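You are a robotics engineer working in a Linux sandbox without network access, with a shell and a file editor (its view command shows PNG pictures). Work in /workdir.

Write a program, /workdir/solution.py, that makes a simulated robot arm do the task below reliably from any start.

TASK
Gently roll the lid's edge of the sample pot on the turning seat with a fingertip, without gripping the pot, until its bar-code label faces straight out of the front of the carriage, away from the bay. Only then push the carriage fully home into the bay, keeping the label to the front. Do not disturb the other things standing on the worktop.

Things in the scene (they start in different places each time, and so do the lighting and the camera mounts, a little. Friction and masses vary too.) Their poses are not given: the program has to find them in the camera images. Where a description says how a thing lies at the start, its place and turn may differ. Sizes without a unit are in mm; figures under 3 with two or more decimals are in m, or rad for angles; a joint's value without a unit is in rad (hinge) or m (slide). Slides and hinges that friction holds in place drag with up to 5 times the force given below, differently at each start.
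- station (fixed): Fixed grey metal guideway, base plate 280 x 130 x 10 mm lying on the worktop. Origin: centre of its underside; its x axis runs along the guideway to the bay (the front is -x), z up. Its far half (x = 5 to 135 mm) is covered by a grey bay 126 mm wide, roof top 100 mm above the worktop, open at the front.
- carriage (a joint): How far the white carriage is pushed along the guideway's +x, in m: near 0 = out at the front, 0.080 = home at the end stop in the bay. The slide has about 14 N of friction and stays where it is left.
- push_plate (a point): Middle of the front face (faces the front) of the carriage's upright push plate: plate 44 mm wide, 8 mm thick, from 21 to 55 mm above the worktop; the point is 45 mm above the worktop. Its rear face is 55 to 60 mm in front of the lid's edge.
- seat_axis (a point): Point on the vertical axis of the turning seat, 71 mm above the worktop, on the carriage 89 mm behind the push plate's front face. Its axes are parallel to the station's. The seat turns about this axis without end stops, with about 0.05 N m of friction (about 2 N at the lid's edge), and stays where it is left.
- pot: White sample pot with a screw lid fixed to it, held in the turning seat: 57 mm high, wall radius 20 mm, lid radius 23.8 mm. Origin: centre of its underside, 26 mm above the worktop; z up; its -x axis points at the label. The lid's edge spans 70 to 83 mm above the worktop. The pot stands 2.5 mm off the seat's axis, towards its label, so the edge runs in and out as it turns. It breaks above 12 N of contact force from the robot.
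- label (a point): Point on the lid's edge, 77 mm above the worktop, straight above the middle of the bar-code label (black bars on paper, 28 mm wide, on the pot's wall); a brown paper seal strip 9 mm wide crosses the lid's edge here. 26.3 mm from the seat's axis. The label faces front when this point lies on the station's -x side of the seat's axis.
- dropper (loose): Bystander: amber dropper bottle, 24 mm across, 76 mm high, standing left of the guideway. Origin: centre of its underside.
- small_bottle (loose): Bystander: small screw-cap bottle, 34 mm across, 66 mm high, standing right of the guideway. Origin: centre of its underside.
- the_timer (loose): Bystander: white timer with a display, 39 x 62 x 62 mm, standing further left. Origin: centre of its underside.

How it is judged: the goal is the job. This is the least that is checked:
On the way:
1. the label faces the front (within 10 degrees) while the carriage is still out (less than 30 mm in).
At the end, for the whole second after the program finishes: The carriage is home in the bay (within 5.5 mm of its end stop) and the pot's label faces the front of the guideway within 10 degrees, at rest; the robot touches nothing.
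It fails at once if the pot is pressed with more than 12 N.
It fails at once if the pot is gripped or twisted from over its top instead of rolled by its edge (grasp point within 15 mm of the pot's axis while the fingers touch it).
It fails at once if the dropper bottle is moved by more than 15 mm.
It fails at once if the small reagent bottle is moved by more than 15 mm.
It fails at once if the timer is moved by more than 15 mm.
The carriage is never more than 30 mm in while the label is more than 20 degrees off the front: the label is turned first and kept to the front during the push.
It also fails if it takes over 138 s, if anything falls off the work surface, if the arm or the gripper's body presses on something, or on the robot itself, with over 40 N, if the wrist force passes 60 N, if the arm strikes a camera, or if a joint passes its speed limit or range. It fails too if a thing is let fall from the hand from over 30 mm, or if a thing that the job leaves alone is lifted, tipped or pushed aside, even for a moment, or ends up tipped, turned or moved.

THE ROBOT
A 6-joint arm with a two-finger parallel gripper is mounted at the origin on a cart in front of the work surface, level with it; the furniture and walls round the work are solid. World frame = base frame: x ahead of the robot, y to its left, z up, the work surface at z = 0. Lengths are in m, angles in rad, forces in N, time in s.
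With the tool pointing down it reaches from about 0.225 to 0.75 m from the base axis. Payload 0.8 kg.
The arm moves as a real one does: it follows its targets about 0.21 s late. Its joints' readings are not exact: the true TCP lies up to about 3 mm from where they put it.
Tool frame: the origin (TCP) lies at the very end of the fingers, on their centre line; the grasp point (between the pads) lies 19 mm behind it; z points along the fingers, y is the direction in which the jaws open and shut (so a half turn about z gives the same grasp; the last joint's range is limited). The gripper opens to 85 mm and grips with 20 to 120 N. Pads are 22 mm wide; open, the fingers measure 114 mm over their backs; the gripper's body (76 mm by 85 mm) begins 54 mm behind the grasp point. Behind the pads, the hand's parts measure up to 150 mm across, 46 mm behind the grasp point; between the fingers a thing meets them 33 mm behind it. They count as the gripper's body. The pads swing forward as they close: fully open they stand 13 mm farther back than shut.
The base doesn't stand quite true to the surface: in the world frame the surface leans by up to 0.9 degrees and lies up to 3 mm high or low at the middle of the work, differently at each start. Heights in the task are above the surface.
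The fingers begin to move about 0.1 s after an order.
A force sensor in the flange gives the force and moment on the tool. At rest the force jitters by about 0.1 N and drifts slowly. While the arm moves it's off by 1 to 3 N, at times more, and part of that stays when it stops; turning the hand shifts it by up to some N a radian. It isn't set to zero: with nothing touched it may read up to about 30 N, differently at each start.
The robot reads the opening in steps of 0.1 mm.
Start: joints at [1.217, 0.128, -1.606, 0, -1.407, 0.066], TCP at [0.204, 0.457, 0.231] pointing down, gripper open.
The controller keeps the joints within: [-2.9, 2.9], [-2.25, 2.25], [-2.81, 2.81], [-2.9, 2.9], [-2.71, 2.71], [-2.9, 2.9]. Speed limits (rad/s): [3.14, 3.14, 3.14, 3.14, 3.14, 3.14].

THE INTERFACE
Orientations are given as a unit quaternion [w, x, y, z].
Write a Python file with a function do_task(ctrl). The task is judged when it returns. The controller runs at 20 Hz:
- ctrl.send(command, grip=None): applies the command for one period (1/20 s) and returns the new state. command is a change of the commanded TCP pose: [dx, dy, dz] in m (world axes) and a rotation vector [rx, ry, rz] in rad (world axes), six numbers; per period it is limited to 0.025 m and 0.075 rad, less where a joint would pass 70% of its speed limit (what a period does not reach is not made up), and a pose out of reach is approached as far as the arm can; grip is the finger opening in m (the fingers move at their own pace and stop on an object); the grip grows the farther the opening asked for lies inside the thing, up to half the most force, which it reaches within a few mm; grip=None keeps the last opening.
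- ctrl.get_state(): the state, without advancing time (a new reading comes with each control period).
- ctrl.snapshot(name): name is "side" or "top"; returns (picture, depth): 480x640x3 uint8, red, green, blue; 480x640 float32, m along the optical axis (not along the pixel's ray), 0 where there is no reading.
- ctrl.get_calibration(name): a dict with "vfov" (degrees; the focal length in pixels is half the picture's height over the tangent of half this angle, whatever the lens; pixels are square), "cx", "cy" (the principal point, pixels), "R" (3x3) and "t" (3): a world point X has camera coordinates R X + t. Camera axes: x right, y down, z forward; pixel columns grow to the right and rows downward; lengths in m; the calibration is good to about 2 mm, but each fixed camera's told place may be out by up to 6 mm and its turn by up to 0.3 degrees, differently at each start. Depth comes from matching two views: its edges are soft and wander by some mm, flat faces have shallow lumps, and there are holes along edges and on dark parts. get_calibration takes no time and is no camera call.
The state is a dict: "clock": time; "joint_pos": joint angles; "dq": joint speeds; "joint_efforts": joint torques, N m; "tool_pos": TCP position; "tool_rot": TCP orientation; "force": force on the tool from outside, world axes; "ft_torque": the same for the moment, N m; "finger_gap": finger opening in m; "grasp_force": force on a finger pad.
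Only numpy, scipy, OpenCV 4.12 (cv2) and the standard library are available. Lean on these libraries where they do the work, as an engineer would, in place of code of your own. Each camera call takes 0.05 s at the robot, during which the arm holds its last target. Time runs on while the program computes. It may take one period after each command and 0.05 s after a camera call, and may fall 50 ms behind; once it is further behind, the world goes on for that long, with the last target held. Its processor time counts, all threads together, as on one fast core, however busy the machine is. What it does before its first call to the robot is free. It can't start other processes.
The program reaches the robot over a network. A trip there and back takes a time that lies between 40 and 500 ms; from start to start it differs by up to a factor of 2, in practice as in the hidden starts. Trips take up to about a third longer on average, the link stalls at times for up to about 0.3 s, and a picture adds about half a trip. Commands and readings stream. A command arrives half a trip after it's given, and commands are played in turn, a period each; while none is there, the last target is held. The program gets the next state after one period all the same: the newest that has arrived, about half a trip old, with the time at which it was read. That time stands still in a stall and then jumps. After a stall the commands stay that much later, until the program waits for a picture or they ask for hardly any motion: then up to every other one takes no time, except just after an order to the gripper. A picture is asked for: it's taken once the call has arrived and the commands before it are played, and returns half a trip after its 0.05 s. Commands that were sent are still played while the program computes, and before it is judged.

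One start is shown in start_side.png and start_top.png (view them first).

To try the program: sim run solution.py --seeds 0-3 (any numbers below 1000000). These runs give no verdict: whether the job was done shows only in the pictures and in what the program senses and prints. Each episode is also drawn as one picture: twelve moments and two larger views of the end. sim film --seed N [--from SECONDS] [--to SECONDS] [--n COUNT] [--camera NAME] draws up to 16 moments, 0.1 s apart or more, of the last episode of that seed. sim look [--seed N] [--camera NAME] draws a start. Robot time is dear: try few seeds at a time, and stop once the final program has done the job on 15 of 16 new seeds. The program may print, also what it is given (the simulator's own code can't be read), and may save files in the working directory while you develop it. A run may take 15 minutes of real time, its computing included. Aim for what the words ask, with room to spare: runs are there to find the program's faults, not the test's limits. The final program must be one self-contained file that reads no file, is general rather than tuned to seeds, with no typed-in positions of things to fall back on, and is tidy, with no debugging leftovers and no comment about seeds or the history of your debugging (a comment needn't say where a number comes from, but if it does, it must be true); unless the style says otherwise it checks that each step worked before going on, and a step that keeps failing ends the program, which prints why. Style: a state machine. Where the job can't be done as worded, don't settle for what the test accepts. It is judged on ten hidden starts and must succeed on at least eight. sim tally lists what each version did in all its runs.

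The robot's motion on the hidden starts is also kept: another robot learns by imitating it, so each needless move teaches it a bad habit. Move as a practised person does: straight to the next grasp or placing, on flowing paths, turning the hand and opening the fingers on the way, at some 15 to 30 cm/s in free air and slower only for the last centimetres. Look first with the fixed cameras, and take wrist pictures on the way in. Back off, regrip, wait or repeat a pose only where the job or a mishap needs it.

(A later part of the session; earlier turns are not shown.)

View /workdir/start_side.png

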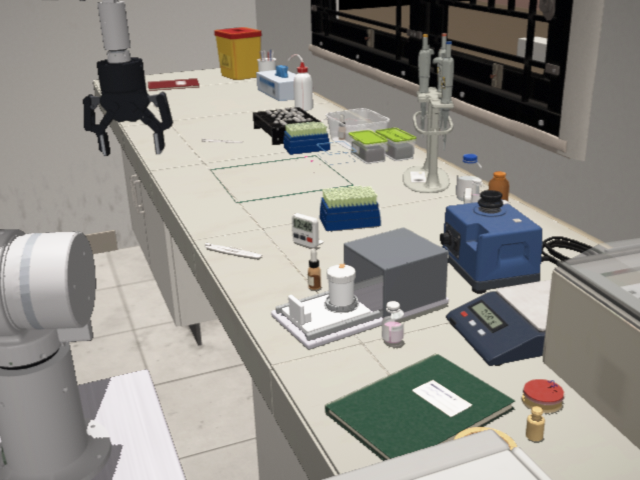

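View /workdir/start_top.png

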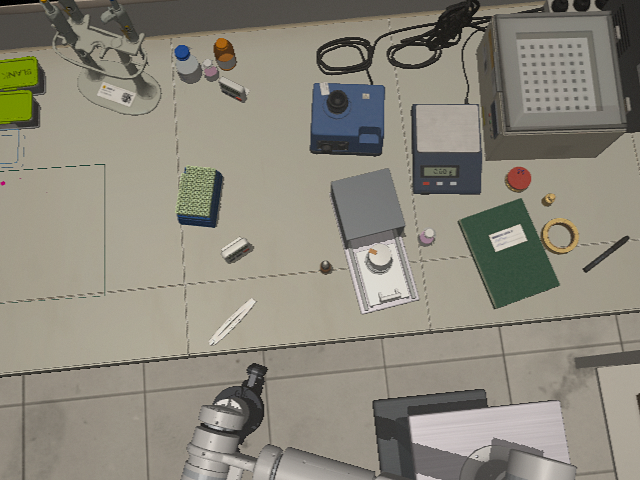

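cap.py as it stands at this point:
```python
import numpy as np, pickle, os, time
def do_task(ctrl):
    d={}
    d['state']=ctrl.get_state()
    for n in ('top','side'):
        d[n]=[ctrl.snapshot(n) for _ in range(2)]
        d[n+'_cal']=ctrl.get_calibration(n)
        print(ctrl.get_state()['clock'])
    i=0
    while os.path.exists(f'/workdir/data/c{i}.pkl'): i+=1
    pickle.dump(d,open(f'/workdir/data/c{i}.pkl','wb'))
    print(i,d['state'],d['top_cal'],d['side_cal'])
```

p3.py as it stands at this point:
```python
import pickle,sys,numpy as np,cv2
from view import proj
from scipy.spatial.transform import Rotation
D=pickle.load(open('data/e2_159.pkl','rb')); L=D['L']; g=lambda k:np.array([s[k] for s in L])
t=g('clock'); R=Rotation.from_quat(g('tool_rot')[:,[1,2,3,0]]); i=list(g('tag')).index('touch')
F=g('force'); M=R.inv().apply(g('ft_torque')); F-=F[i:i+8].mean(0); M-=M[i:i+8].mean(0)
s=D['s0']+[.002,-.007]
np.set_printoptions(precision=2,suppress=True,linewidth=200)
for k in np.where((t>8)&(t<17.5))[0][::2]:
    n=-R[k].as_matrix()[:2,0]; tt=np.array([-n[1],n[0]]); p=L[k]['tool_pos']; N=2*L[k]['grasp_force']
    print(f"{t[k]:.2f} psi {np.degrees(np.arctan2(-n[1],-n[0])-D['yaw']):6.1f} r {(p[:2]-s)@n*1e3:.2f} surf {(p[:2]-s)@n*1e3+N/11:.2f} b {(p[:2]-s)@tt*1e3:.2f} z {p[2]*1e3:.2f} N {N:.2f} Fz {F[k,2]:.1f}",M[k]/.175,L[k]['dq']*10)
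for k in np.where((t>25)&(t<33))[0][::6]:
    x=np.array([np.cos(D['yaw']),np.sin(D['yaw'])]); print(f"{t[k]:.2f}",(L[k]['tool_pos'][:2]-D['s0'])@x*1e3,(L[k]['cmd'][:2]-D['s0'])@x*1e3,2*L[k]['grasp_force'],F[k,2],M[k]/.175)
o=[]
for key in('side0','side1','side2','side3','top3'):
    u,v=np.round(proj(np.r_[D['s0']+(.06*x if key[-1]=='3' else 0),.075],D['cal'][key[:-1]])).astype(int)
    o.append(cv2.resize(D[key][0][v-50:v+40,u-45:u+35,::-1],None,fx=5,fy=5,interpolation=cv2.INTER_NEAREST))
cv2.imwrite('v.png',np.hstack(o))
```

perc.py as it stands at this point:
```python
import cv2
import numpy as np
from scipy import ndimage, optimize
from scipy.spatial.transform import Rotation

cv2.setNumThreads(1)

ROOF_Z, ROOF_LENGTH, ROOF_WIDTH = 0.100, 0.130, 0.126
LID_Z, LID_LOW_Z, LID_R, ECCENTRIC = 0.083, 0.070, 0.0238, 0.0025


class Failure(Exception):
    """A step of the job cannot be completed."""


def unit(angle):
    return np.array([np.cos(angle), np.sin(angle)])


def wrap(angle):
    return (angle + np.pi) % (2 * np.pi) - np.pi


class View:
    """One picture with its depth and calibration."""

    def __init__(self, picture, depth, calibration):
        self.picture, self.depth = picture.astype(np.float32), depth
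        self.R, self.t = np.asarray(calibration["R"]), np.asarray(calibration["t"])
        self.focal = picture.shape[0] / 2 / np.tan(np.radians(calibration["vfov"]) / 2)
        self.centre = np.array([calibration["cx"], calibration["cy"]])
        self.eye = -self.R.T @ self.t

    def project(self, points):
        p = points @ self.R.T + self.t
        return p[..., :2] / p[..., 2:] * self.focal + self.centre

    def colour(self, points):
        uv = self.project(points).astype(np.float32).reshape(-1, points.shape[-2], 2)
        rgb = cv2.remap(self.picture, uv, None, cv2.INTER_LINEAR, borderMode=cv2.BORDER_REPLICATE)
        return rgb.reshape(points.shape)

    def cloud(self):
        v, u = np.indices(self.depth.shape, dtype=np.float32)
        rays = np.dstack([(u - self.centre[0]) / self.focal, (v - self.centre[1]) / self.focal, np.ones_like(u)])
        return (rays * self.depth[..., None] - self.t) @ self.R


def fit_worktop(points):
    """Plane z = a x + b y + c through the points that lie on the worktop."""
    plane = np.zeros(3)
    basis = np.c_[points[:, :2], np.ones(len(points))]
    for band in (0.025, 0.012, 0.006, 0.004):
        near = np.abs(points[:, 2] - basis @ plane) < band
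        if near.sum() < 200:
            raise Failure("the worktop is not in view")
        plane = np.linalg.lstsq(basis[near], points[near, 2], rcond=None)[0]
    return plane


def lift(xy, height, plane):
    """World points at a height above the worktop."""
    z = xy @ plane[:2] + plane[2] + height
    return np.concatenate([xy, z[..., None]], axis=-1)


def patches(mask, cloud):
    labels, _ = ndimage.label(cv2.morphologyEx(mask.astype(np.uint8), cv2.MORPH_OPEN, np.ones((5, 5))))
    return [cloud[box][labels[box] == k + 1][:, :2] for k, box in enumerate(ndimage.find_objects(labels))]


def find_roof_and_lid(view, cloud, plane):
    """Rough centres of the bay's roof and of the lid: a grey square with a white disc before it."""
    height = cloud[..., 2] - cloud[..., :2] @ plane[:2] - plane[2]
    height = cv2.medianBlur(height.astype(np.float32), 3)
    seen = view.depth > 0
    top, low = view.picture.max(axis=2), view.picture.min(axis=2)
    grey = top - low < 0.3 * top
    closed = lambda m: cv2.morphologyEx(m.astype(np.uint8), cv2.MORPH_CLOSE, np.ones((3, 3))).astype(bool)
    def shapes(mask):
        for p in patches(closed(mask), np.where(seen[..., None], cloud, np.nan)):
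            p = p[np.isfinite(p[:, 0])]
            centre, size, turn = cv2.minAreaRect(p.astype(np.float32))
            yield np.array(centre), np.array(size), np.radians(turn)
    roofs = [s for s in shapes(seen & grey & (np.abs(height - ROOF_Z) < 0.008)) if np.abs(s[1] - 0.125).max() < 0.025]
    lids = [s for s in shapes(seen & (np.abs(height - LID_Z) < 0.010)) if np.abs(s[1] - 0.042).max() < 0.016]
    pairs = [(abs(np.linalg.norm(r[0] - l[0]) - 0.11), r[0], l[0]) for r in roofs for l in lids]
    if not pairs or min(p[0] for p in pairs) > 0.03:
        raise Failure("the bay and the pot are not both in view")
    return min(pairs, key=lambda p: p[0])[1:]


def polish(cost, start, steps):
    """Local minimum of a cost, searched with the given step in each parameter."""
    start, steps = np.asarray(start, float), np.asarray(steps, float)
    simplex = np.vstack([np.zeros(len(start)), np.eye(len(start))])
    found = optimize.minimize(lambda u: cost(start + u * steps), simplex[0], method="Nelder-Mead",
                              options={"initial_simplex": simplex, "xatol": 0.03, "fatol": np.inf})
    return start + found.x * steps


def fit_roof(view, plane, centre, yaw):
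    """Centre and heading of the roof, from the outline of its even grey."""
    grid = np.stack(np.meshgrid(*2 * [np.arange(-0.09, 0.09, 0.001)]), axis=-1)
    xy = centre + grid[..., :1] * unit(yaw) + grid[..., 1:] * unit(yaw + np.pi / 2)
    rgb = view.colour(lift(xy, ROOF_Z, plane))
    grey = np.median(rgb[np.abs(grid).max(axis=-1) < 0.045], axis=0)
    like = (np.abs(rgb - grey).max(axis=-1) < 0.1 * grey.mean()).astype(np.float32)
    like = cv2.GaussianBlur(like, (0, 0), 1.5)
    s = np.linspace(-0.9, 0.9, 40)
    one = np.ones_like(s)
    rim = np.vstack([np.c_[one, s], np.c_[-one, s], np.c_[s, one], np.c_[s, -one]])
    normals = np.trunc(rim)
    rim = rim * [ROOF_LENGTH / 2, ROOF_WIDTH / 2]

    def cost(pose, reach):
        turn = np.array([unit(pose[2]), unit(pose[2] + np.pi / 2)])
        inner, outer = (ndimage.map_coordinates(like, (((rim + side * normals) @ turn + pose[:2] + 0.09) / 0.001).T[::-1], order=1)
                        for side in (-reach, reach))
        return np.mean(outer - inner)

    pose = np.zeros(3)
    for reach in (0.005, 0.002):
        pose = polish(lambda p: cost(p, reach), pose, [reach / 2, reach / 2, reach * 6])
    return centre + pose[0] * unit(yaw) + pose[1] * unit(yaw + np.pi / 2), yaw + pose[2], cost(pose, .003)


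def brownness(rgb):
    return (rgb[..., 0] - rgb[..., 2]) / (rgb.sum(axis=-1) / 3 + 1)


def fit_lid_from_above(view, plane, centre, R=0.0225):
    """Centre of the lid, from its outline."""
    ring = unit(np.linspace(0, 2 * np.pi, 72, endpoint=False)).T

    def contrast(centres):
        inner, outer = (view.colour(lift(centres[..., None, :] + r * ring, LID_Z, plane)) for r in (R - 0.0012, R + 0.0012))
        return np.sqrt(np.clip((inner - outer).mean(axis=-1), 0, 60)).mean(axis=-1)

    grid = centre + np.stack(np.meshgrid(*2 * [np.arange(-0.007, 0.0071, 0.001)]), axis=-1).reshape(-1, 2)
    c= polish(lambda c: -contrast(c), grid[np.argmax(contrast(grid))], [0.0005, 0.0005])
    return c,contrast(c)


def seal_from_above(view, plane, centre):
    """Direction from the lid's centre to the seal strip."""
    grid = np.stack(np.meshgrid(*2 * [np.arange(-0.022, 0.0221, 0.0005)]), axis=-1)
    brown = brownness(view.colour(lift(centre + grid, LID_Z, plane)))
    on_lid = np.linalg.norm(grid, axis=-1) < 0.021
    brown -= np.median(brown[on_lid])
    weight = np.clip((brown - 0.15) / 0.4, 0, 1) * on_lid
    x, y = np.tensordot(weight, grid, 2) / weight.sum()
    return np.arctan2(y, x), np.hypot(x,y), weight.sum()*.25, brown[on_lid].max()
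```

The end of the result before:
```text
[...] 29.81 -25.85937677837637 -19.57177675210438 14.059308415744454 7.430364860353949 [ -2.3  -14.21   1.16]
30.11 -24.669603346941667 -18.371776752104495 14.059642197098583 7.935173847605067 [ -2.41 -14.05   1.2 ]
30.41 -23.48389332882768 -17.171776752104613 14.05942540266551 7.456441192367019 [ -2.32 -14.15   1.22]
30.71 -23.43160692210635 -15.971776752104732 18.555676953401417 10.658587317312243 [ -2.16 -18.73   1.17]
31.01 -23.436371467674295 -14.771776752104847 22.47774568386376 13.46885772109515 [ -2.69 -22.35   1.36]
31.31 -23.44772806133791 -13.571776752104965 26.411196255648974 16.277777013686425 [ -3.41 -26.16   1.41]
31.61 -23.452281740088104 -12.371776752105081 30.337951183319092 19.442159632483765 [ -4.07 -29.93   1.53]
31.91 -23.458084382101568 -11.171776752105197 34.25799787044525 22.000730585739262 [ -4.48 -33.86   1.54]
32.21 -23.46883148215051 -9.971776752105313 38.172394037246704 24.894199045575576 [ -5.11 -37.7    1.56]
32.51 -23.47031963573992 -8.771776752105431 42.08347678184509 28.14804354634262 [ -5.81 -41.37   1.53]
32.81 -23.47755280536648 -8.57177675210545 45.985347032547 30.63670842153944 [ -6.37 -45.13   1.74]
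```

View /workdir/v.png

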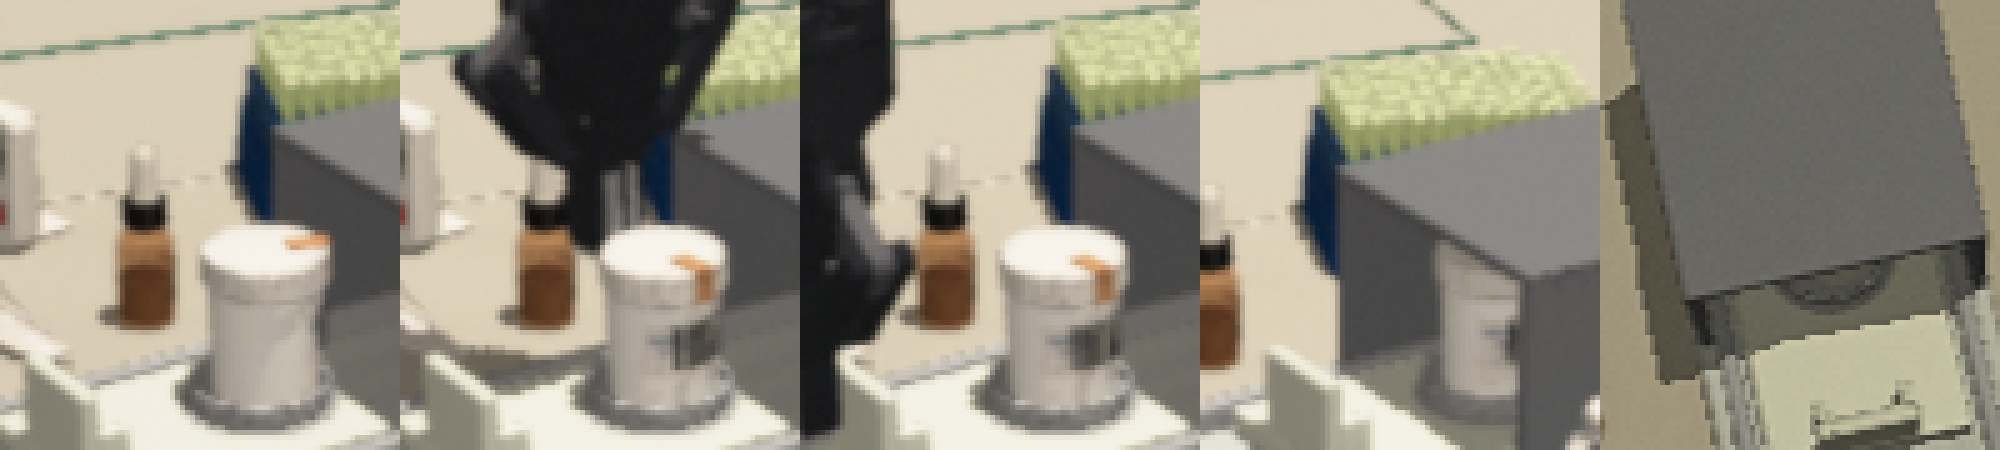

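```bash
cd /workdir; cat > cap.py <<'E'
import numpy as np, pickle
def do_task(ctrl):
    d={}
    for n in ('top','side'):
        d[n]=[ctrl.snapshot(n)]
        d[n+'_cal']=ctrl.get_calibration(n)
    k=int(abs(d['top_cal']['t'][0])*1e6)
    pickle.dump(d,open(f'/workdir/data/c{k}.pkl','wb')); print(k,ctrl.get_state()['clock'])
E
sim run cap.py --seeds 4-19 | grep -A1 printed | grep -v -e printed -e '--' | tr '\n' ';'
cat > side.py <<'E'


def lid_outline(view, centre):
    """Image points and outward normals on the lid top's rim and on the lid's and the pot's flanks."""
    sight = centre[:2] - view.eye[:2]
    near = np.arctan2(-sight[1], -sight[0])
    turn = near + np.linspace(0, 2 * np.pi, 48, endpoint=False)
    rim = lambda a: view.project(centre + np.c_[LID_TOP_R * unit(a).T, np.zeros(len(a))])
    points, along = rim(turn), rim(turn + 0.01) - rim(turn - 0.01)
    normals = np.c_[-along[:, 1], along[:, 0]] / np.linalg.norm(along, axis=1, keepdims=True)
    normals *= np.sign(np.sum(normals * (points - view.project(centre)), axis=1, keepdims=True))
    flanks = [(side, r, -d) for side in (-1, 1) for r, drops in ((LID_R, np.linspace(0.003, 0.012, 5)), (POT_R, np.linspace(0.018, 0.045, 9))) for d in drops]
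    side, r, z = np.array(flanks).T
    across = unit(near + np.pi / 2)
    flank_points = view.project(centre + np.c_[np.outer(side * r, across), z])
    return np.vstack([points, flank_points]), np.vstack([normals, np.c_[side, 0 * side]]), len(turn)


def fit_lid_from_side(view, centre):
    points, normals, n_rim = lid_outline(view, centre)
    def contrast(shifts):
        inner, outer = (cv2.remap(view.picture, (shifts[:, None] + points + s * normals).astype(np.float32), None, cv2.INTER_LINEAR) for s in (-0.8, 0.8))
        step = inner - outer
        rim = np.clip(step[:, :n_rim].mean(axis=-1), 0, None)
        flank = np.abs(step[:, n_rim:]).mean(axis=-1)
        return np.sqrt(np.hstack([rim, flank]) + 4).mean(axis=1)
    grid = np.stack(np.meshgrid(*2 * [np.arange(-14, 14.1, 0.5)]), axis=-1).reshape(-1, 2)
    shift = polish(lambda s: -contrast(s[None])[0], grid[np.argmax(contrast(grid))], [0.3, 0.3])
    distance = (view.R @ centre + view.t)[2]
    return centre + np.r_[shift * distance / view.focal, 0] @ view.R, contrast(shift[None])[0]


def seal_from_side(view, centre):
    """Direction of the seal: the turn at which a rendered strip best explains the lid's colours."""
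    u, v = np.round(view.project(centre)).astype(int)
    half, fine = 24, 4
    offsets = (np.arange(2 * half * fine) + 0.5) / fine - 0.5 - half
    uu, vv = np.meshgrid(u + offsets, v + offsets)
    rays = np.dstack([(uu - view.centre[0]) / view.focal, (vv - view.centre[1]) / view.focal, np.ones_like(uu)]) @ view.R
    eye = view.eye - centre
    hit = eye + rays * (-eye[2] / rays[..., 2:])
    on_top = np.hypot(hit[..., 0], hit[..., 1]) < LID_R
    a, b = np.sum(rays[..., :2] ** 2, axis=-1), rays[..., :2] @ eye[:2]
    disc = b * b - a * (eye[:2] @ eye[:2] - LID_R ** 2)
    wall = eye + rays * ((-b - np.sqrt(np.maximum(disc, 0))) / a)[..., None]
    on_edge = (disc > 0) & (wall[..., 2] < 0) & (wall[..., 2] > LID_LOW_Z - LID_Z)
    xy = np.where(on_top[..., None], hit, wall)[..., :2].astype(np.float32)
    on_lid = on_top | on_edge
    pixels = lambda m: cv2.GaussianBlur(cv2.resize(m.astype(np.float32), None, fx=1 / fine, fy=1 / fine, interpolation=cv2.INTER_AREA), (0, 0), BLUR)
    inside = pixels(on_lid) > 0.9
    brown = brownness(view.picture[v - half:v + half, u - half:u + half])[inside]
    def match(angle):
        strip = on_lid & (np.abs(xy @ unit(angle + np.pi / 2)) < SEAL_WIDTH / 2) & (xy @ unit(angle) > SEAL_INNER_R)
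        return np.corrcoef(pixels(strip)[inside], brown)[0, 1]
    coarse = max(np.radians(np.arange(0, 360, 12)), key=match)
    angles = coarse + np.radians(np.arange(-10, 10.1, 1))
    best = max(angles, key=match)
    return best, match(best)
LID_TOP_R=0.0232; POT_R=0.020; BLUR=0.6; SEAL_WIDTH=0.009; SEAL_INNER_R=0.008
E
cat > t2.py <<'E'
exec(open('perc.py').read()+open('side.py').read())
import pickle,time,glob
np.set_printoptions(precision=1,suppress=True,linewidth=200)
sets=[]
for f in sorted(glob.glob('data/c*.pkl')):
    d=pickle.load(open(f,'rb')); sets.append((f,d['top'][0],d['side'][0],d['top_cal'],d['side_cal']))
D=pickle.load(open('data/e2_159.pkl','rb')); sets.append(('e2',D['top2'],D['side2'],D['cal']['top'],D['cal']['side']))
o=[]
for f,tp,sp,tc,sc in sets:
    v=View(*tp,tc); c=v.cloud()
    pl=fit_worktop(c[::4,::4][v.depth[::4,::4]>0]); r,l=find_roof_and_lid(v,c,pl)
    r,yaw,q=fit_roof(v,pl,r,np.arctan2(*(r-l)[::-1])); l,ql=fit_lid_from_above(v,pl,l); a,*rest=seal_from_above(v,pl,l)
    seat=l-ECCENTRIC*unit(a); s=View(*sp,sc); C=lift(l,LID_Z,pl); t=time.process_time()
    C2,q2=fit_lid_from_side(s,C); a2,m=seal_from_side(s,C2); t=time.process_time()-t
    print(f[5:-4].ljust(8),l*1e3,f'yaw {np.degrees(yaw):5.1f} q {q:.2f} {ql:.1f} seat {(seat-r)@unit(yaw)*1e3+70:.1f} {(seat-r)@unit(yaw+np.pi/2)*1e3:4.1f} z {C[2]*1e3:.1f} lab {np.degrees(wrap(a-yaw-np.pi)):6.1f} area {rest[1]:.0f} | side',(C2-C)*1e3,f'q {q2:.1f} err {np.degrees(wrap(a2-a)):5.1f} m {m:.2f} t {t:.2f}')
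    u,w=np.round(s.project(C2)).astype(int); im=cv2.resize(sp[0][w-16:w+34,u-22:u+23,::-1],None,fx=6,fy=6,interpolation=cv2.INTER_NEAREST)
    for p in lid_outline(s,C2)[0]: cv2.circle(im,tuple(((p-[u-22,w-16]+.5)*6).astype(int)),1,(0,0,255),-1)
    o.append(im)
cv2.imwrite('v.png',np.vstack([np.hstack(o[i:i+7]) for i in(0,7,14)]))
E
echo; python3 t2.py
```

View /workdir/v.png

```text
    324768 0.8917;    333887 1.0167;    297484 0.85;    301801 1.1583;    356783 0.85;    292983 1.025;    311383 1.125;    312261 1.0917;    300116 0.6833;    335897 0.8;    322228 0.9;    296132 0.7833;    320574 0.8833;    332174 0.9333;    301915 0.9;    328091 0.925;
c0       [515.3 357.8] yaw  11.7 q -0.85 6.4 seat -41.6  1.5 z 81.8 lab  159.4 area 95 | side [ 9.1 -6.2 -5.1] q 7.3 err   5.9 m 0.89 t 0.04
c1       [493.6 214.4] yaw -12.6 q -0.80 5.6 seat -37.2 -0.3 z 84.6 lab  -83.2 area 111 | side [-4.8  0.5 -2.9] q 7.0 err  -0.3 m 0.91 t 0.04
c2       [533.  153.4] yaw  -3.0 q -0.82 5.6 seat -45.0  1.3 z 82.4 lab -146.0 area 93 | side [ 0.7 -2.  -3.6] q 7.7 err   9.0 m 0.91 t 0.04
c292983  [494.2 318.1] yaw  -3.5 q -0.77 6.8 seat -38.6 -1.9 z 81.1 lab  174.3 area 109 | side [-12.6   4.1  -1.3] q 8.1 err   6.2 m 0.85 t 0.04
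c296132  [512.8 351.6] yaw -11.3 q -0.74 5.2 seat -39.8 -0.4 z 80.3 lab   95.9 area 107 | side [ 0.3 -1.6 -3.2] q 8.1 err  -2.6 m 0.97 t 0.04
c297484  [470.2 258.7] yaw  -2.9 q -0.80 5.5 seat -34.5  0.2 z 87.7 lab -149.3 area 102 | side [1.8 0.  1.5] q 7.3 err   5.2 m 0.92 t 0.03
c3       [505. 271.] yaw -10.6 q -0.80 6.1 seat -38.1 -1.6 z 88.5 lab -125.6 area 94 | side [-3.6  0.4 -2.2] q 6.9 err   5.2 m 0.86 t 0.03
c300116  [485.  229.2] yaw  -8.2 q -0.82 5.6 seat -42.3  0.8 z 79.5 lab  116.7 area 101 | side [-5.   2.8  1.9] q 7.6 err   0.5 m 0.97 t 0.03
c301801  [455.2 234.1] yaw  -6.6 q -0.82 6.1 seat -42.0  1.7 z 86.4 lab  -90.9 area 117 | side [-5.4  0.4 -3.9] q 6.8 err  -0.4 m 0.77 t 0.03
c301915  [498.6 337.1] yaw -10.7 q -0.86 5.9 seat -34.6 -1.1 z 79.8 lab -164.4 area 84 | side [-1.7  4.   6.8] q 8.2 err   7.2 m 0.88 t 0.03
c311383  [506.8 281.2] yaw  -8.6 q -0.76 5.8 seat -43.9  1.2 z 84.1 lab  -94.1 area 98 | side [-1.5  2.1  3.2] q 5.9 err   2.7 m 0.84 t 0.03
c312261  [488.4 220.4] yaw -12.1 q -0.77 6.9 seat -43.5 -0.9 z 75.7 lab  -74.5 area 103 | side [6.1 2.1 9.8] q 5.3 err  -2.3 m 0.92 t 0.03
c320574  [474.9 276.5] yaw -10.2 q -0.84 6.3 seat -36.6  1.7 z 87.8 lab -138.7 area 113 | side [ 2.6 -1.7 -1.4] q 7.3 err   6.9 m 0.84 t 0.03
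c322228  [543.2 172.7] yaw  11.3 q -0.85 6.4 seat -35.6  2.1 z 83.5 lab  -63.4 area 106 | side [ 2.3 -3.7 -5.7] q 6.8 err  -3.9 m 0.91 t 0.03
c324768  [544.5 218.6] yaw -11.1 q -0.70 5.8 seat -39.5 -0.8 z 86.0 lab  150.5 area 102 | side [ 5.2 -3.3 -2.5] q 7.2 err   6.6 m 0.87 t 0.03
c328091  [519.7 280.3] yaw -10.8 q -0.75 5.6 seat -43.4  1.5 z 77.7 lab -131.9 area 93 | side [-0.4  0.5  0.7] q 6.5 err   9.7 m 0.86 t 0.03
c332174  [534.8 172.6] yaw  -3.7 q -0.73 6.4 seat -43.2  0.6 z 80.4 lab  150.7 area 101 | side [ 2.7 -2.2 -2.7] q 6.5 err  10.0 m 0.89 t 0.03
c333887  [725.8 180. ] yaw  95.1 q -0.69 2.1 seat -20.3 -65.9 z 75.6 lab -174.5 area 21 | side [-14.3  10.2  11.3] q 3.1 err 115.4 m 0.45 t 0.03
c335897  [541.6 261.1] yaw  -5.9 q -0.84 5.4 seat -44.6  1.1 z 85.2 lab  -73.1 area 99 | side [-4.6  0.1 -3.5] q 6.9 err  -3.0 m 0.88 t 0.04
c356783  [517.  261.4] yaw   7.2 q -0.83 5.3 seat -35.7  1.5 z 82.5 lab  152.5 area 113 | side [ 3.1 -2.9 -3.3] q 7.3 err   5.3 m 0.75 t 0.03
         [513.6 355.8] yaw  11.5 q -0.85 6.3 seat -41.4  1.1 z 81.9 lab   96.4 area 104 | side [ 9.5 -6.3 -5.1] q 7.3 err   1.1 m 0.96 t 0.04
```

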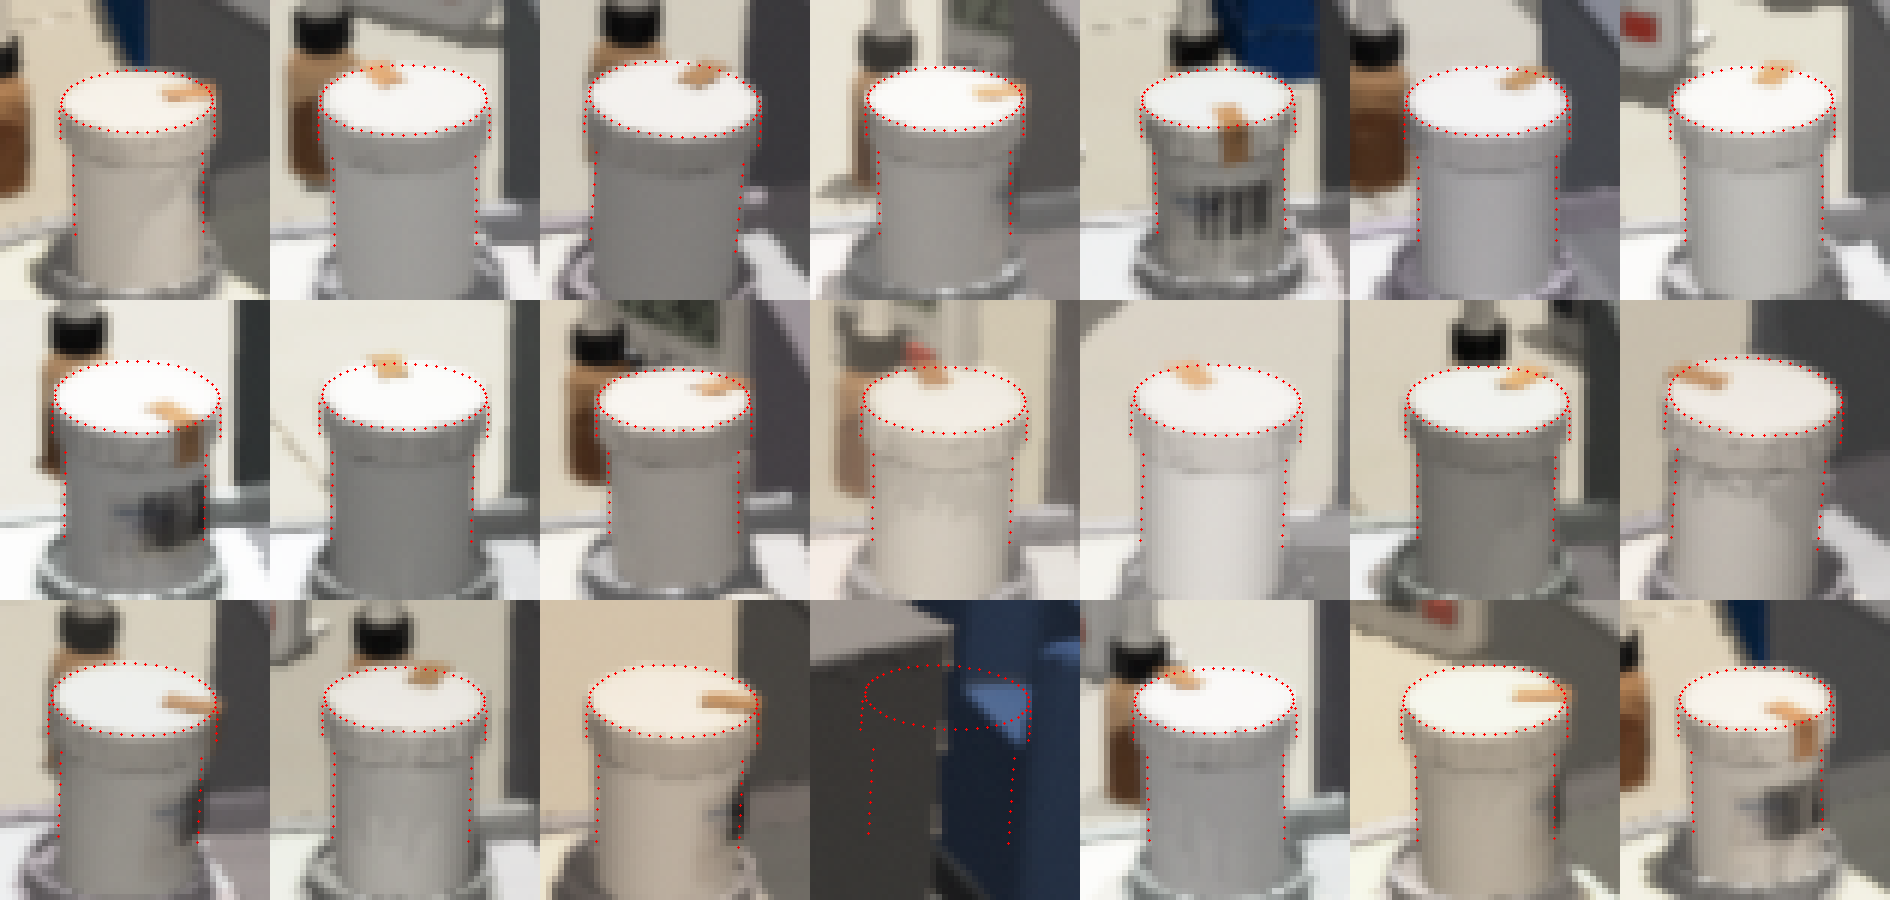

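```bash
cd /workdir; cat > t3.py <<'E'
exec(open('perc.py').read().replace("seen & (np.abs(height - LID_Z)","seen & (low > 0.5*top) & (np.abs(height - LID_Z)")+open('side.py').read())
import pickle,time,glob
np.set_printoptions(precision=1,suppress=True,linewidth=220)
sets=[]
for f in sorted(glob.glob('data/c*.pkl')):
    d=pickle.load(open(f,'rb')); sets.append((f,d['top'][0],d['side'][0],d['top_cal'],d['side_cal']))
D=pickle.load(open('data/e2_159.pkl','rb')); sets.append(('e2',D['top2'],D['side2'],D['cal']['top'],D['cal']['side']))
S=[]
for f,tp,sp,tc,sc in sets:
    v=View(*tp,tc); c=v.cloud()
    pl=fit_worktop(c[::4,::4][v.depth[::4,::4]>0]); r,l=find_roof_and_lid(v,c,pl)
    r,yaw,q=fit_roof(v,pl,r,np.arctan2(*(r-l)[::-1])); l,ql=fit_lid_from_above(v,pl,l); a,*rest=seal_from_above(v,pl,l)
    s=View(*sp,sc); C=lift(l,LID_Z,pl); C2,_=fit_lid_from_side(s,C); S.append((s,C,a))
    near=np.arctan2(*(s.eye-C2)[1::-1]); A_,Z=np.meshgrid(near+np.linspace(-.5,.5,9),np.linspace(-.04,-.02,9))
    P=C2+np.c_[POT_R*unit(A_.ravel()).T,Z.ravel()]; uv=np.round(s.project(P)).astype(int); dd=s.depth[uv[:,1],uv[:,0]]
    e=np.median((dd-(P@s.R.T+s.t)[:,2])[dd>0]); ray=(C2-s.eye)/np.linalg.norm(C2-s.eye)
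    print(f,ql,pl*1e3,(C2-C)*1e3,round(e*1e3,1),(C2+e*ray-C)*1e3)
for LID_TOP_R in (.0225,.0232):
  Cs=[fit_lid_from_side(s,C)[0] for s,C,a in S]
  for BLUR in(.5,.8):
    for dz in (.0006,.0009,.0012):
        R=[seal_from_side(s,C2+[0,0,dz]) for (s,C,a),C2 in zip(S,Cs)]
        e=np.degrees([wrap(r[0]-a) for r,(s,C,a) in zip(R,S)]); print(LID_TOP_R,BLUR,dz,e,e.mean().round(1),e.std().round(1),np.mean([r[1] for r in R]).round(3))
E
python3 t3.py
```

```text
data/c0.pkl 6.3909073 [-12.7   1.9   4.7] [ 9.  -6.1 -5.2] -8.8 [  6.1 -13.6  -1.6]
data/c1.pkl 5.554742 [-0.3  7.4  0.2] [-4.8  0.5 -2.9] 6.8 [-2.3  6.2 -5.8]
data/c2.pkl 5.578583 [14.5 -0.2 -8.2] [ 0.7 -2.1 -3.7] 7.6 [ 3.8  4.  -7. ]
data/c292983.pkl 6.7654853 [-7.6 -6.7  3.9] [-12.5   4.1  -1.2] -1.0 [-12.8   3.3  -0.8]
data/c296132.pkl 5.2336183 [ 1.6 12.2 -7.8] [ 0.2 -1.5 -3.2] 3.8 [ 1.4  1.8 -4.7]
data/c297484.pkl 5.4778104 [-7.6 -0.8  8.5] [1.7 0.1 1.4] 4.0 [ 3.   3.4 -0.3]
data/c3.pkl 6.0969577 [ 5.6 11.7 -0.4] [-3.5  0.3 -2.2] 8.1 [-0.8  7.2 -5.5]
data/c300116.pkl 5.64877 [13.8 -5.1 -9. ] [-5.1  2.9  1.9] -3.0 [-6.1  0.4  3.2]
data/c301801.pkl 6.15201 [12.5 12.3 -5.2] [-5.3  0.4 -3.8] 3.9 [-4.   3.7 -5.3]
data/c301915.pkl 5.883067 [ 12.5   4.7 -11.1] [-1.7  4.   6.8] -9.2 [-4.8 -3.8 10.5]
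data/c311383.pkl 5.8071947 [-9.4  9.8  3.1] [-1.6  2.1  3.3] 1.2 [-1.1  3.2  2.8]
data/c312261.pkl 6.862017 [ 3.7 -6.2 -7.8] [6.2 2.1 9.8] -3.7 [ 4.9 -1.  11.4]
data/c320574.pkl 6.295729 [ -0.9 -10.8   8.2] [ 2.5 -1.6 -1.5] 7.2 [ 4.8  4.5 -4.5]
data/c322228.pkl 6.3469715 [ 7.6 -7.5 -2.3] [ 2.3 -3.7 -5.7] -5.9 [-0.  -8.4 -3.1]
data/c324768.pkl 5.785218 [-10.4  -3.4   9.4] [ 5.3 -3.4 -2.5] -0.9 [ 4.9 -4.1 -2.1]
data/c328091.pkl 5.564341 [ 10.6   8.6 -13.2] [-0.4  0.5  0.7] -10.5 [-4.3 -8.3  4.9]
data/c332174.pkl 6.3550377 [ 3.1 11.4 -6.2] [ 2.7 -2.2 -2.6] -0.8 [ 2.4 -2.9 -2.3]
data/c333887.pkl 5.2971606 [  0.7  12.  -10.1] [0.1 3.  6.8] -5.7 [-2.  -1.7  9. ]
data/c335897.pkl 5.409532 [-4.2  3.5  3.6] [-4.5  0.2 -3.4] -1.3 [-5.  -1.  -2.9]
data/c356783.pkl 5.3357143 [-5.4 -1.9  2.8] [ 3.1 -2.8 -3.1] -5.7 [ 1.1 -7.6 -0.7]
e2 6.3450055 [-12.9   2.2   4.7] [ 9.6 -6.3 -5.2] -8.9 [  6.6 -13.9  -1.5]
0.0225 0.5 0.0006 [ 2.7  0.7  7.8  1.4 -1.7  2.3  4.1 -0.3 -1.5  4.2  4.4 -1.   3.4  0.3  1.5  6.7  2.2  7.6 -3.1  1.3  1. ] 2.1 2.9 0.895
0.0225 0.5 0.0009 [ 0.7  0.7  5.8 -0.6 -1.7  1.3  3.1 -0.3 -0.5  2.2  4.4 -0.   2.4  2.3  0.5  7.7  1.2  6.6 -2.1 -1.7 -0. ] 1.5 2.7 0.905
0.0225 0.5 0.0012 [-2.3  1.7  5.8 -4.6 -1.7  0.3  3.1 -0.3  0.5  0.2  5.4  1.   1.4  3.3 -1.5  5.7  0.2  4.6  0.9 -4.7 -0. ] 0.9 2.9 0.911
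0.0225 0.8 0.0006 [ 2.7  0.7  7.8  2.4 -1.7  2.3  4.1 -0.3 -1.5  3.2  3.4 -1.   4.4  0.3  1.5  6.7  4.2 10.6 -3.1  1.3  1. ] 2.3 3.2 0.881
0.0225 0.8 0.0009 [ 0.7  0.7  6.8  0.4 -1.7  1.3  3.1 -0.3  0.5  2.2  4.4 -0.   3.4  2.3  0.5  6.7  2.2  6.6 -2.1 -1.7 -0. ] 1.7 2.6 0.893
0.0225 0.8 0.0012 [-2.3  1.7  5.8 -1.6 -1.7  0.3  3.1 -1.3  0.5  0.2  5.4 -0.   2.4  3.3 -1.5  5.7  0.2  4.6 -1.1 -4.7 -0. ] 0.9 2.8 0.9
0.0232 0.5 0.0006 [ 2.7  2.7  8.8  2.4 -1.7  3.3  4.1 -0.3  0.5  3.2  4.4 -0.   3.4 -0.7  2.5  6.7  2.2  6.6 -1.1  0.3  1. ] 2.4 2.7 0.903
0.0232 0.5 0.0009 [ 0.7  3.7  7.8  0.4 -1.7  2.3  3.1 -0.3  0.5  0.2  5.4  1.   3.4  1.3  0.5  7.7  1.2  3.6  0.9 -3.7 -0. ] 1.8 2.7 0.911
0.0232 0.5 0.0012 [-2.3  4.7  5.8 -1.6 -1.7  0.3  2.1 -1.3  1.5 -0.8  6.4  2.   1.4  3.3 -1.5  5.7  0.2  2.6  1.9 -5.7 -0. ] 1.1 3.0 0.919
0.0232 0.8 0.0006 [ 2.7  1.7  8.8  3.4 -1.7  3.3  4.1 -0.3  0.5  3.2  4.4 -0.   4.4 -0.7  2.5  6.7  4.2  7.6 -1.1  0.3 -0. ] 2.6 2.8 0.89
0.0232 0.8 0.0009 [ 0.7  3.7  7.8  0.4 -1.7  3.3  3.1 -0.3  0.5  2.2  3.4 -0.   3.4  1.3  0.5  7.7  2.2  5.6 -0.1 -3.7 -0. ] 1.9 2.8 0.898
0.0232 0.8 0.0012 [-2.3  4.7  6.8 -0.6 -2.7  1.3  2.1 -1.3  0.5  0.2  4.4  2.   2.4  3.3 -0.5  5.7  0.2  2.6  1.9 -4.7 -0. ] 1.2 2.8 0.904
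```

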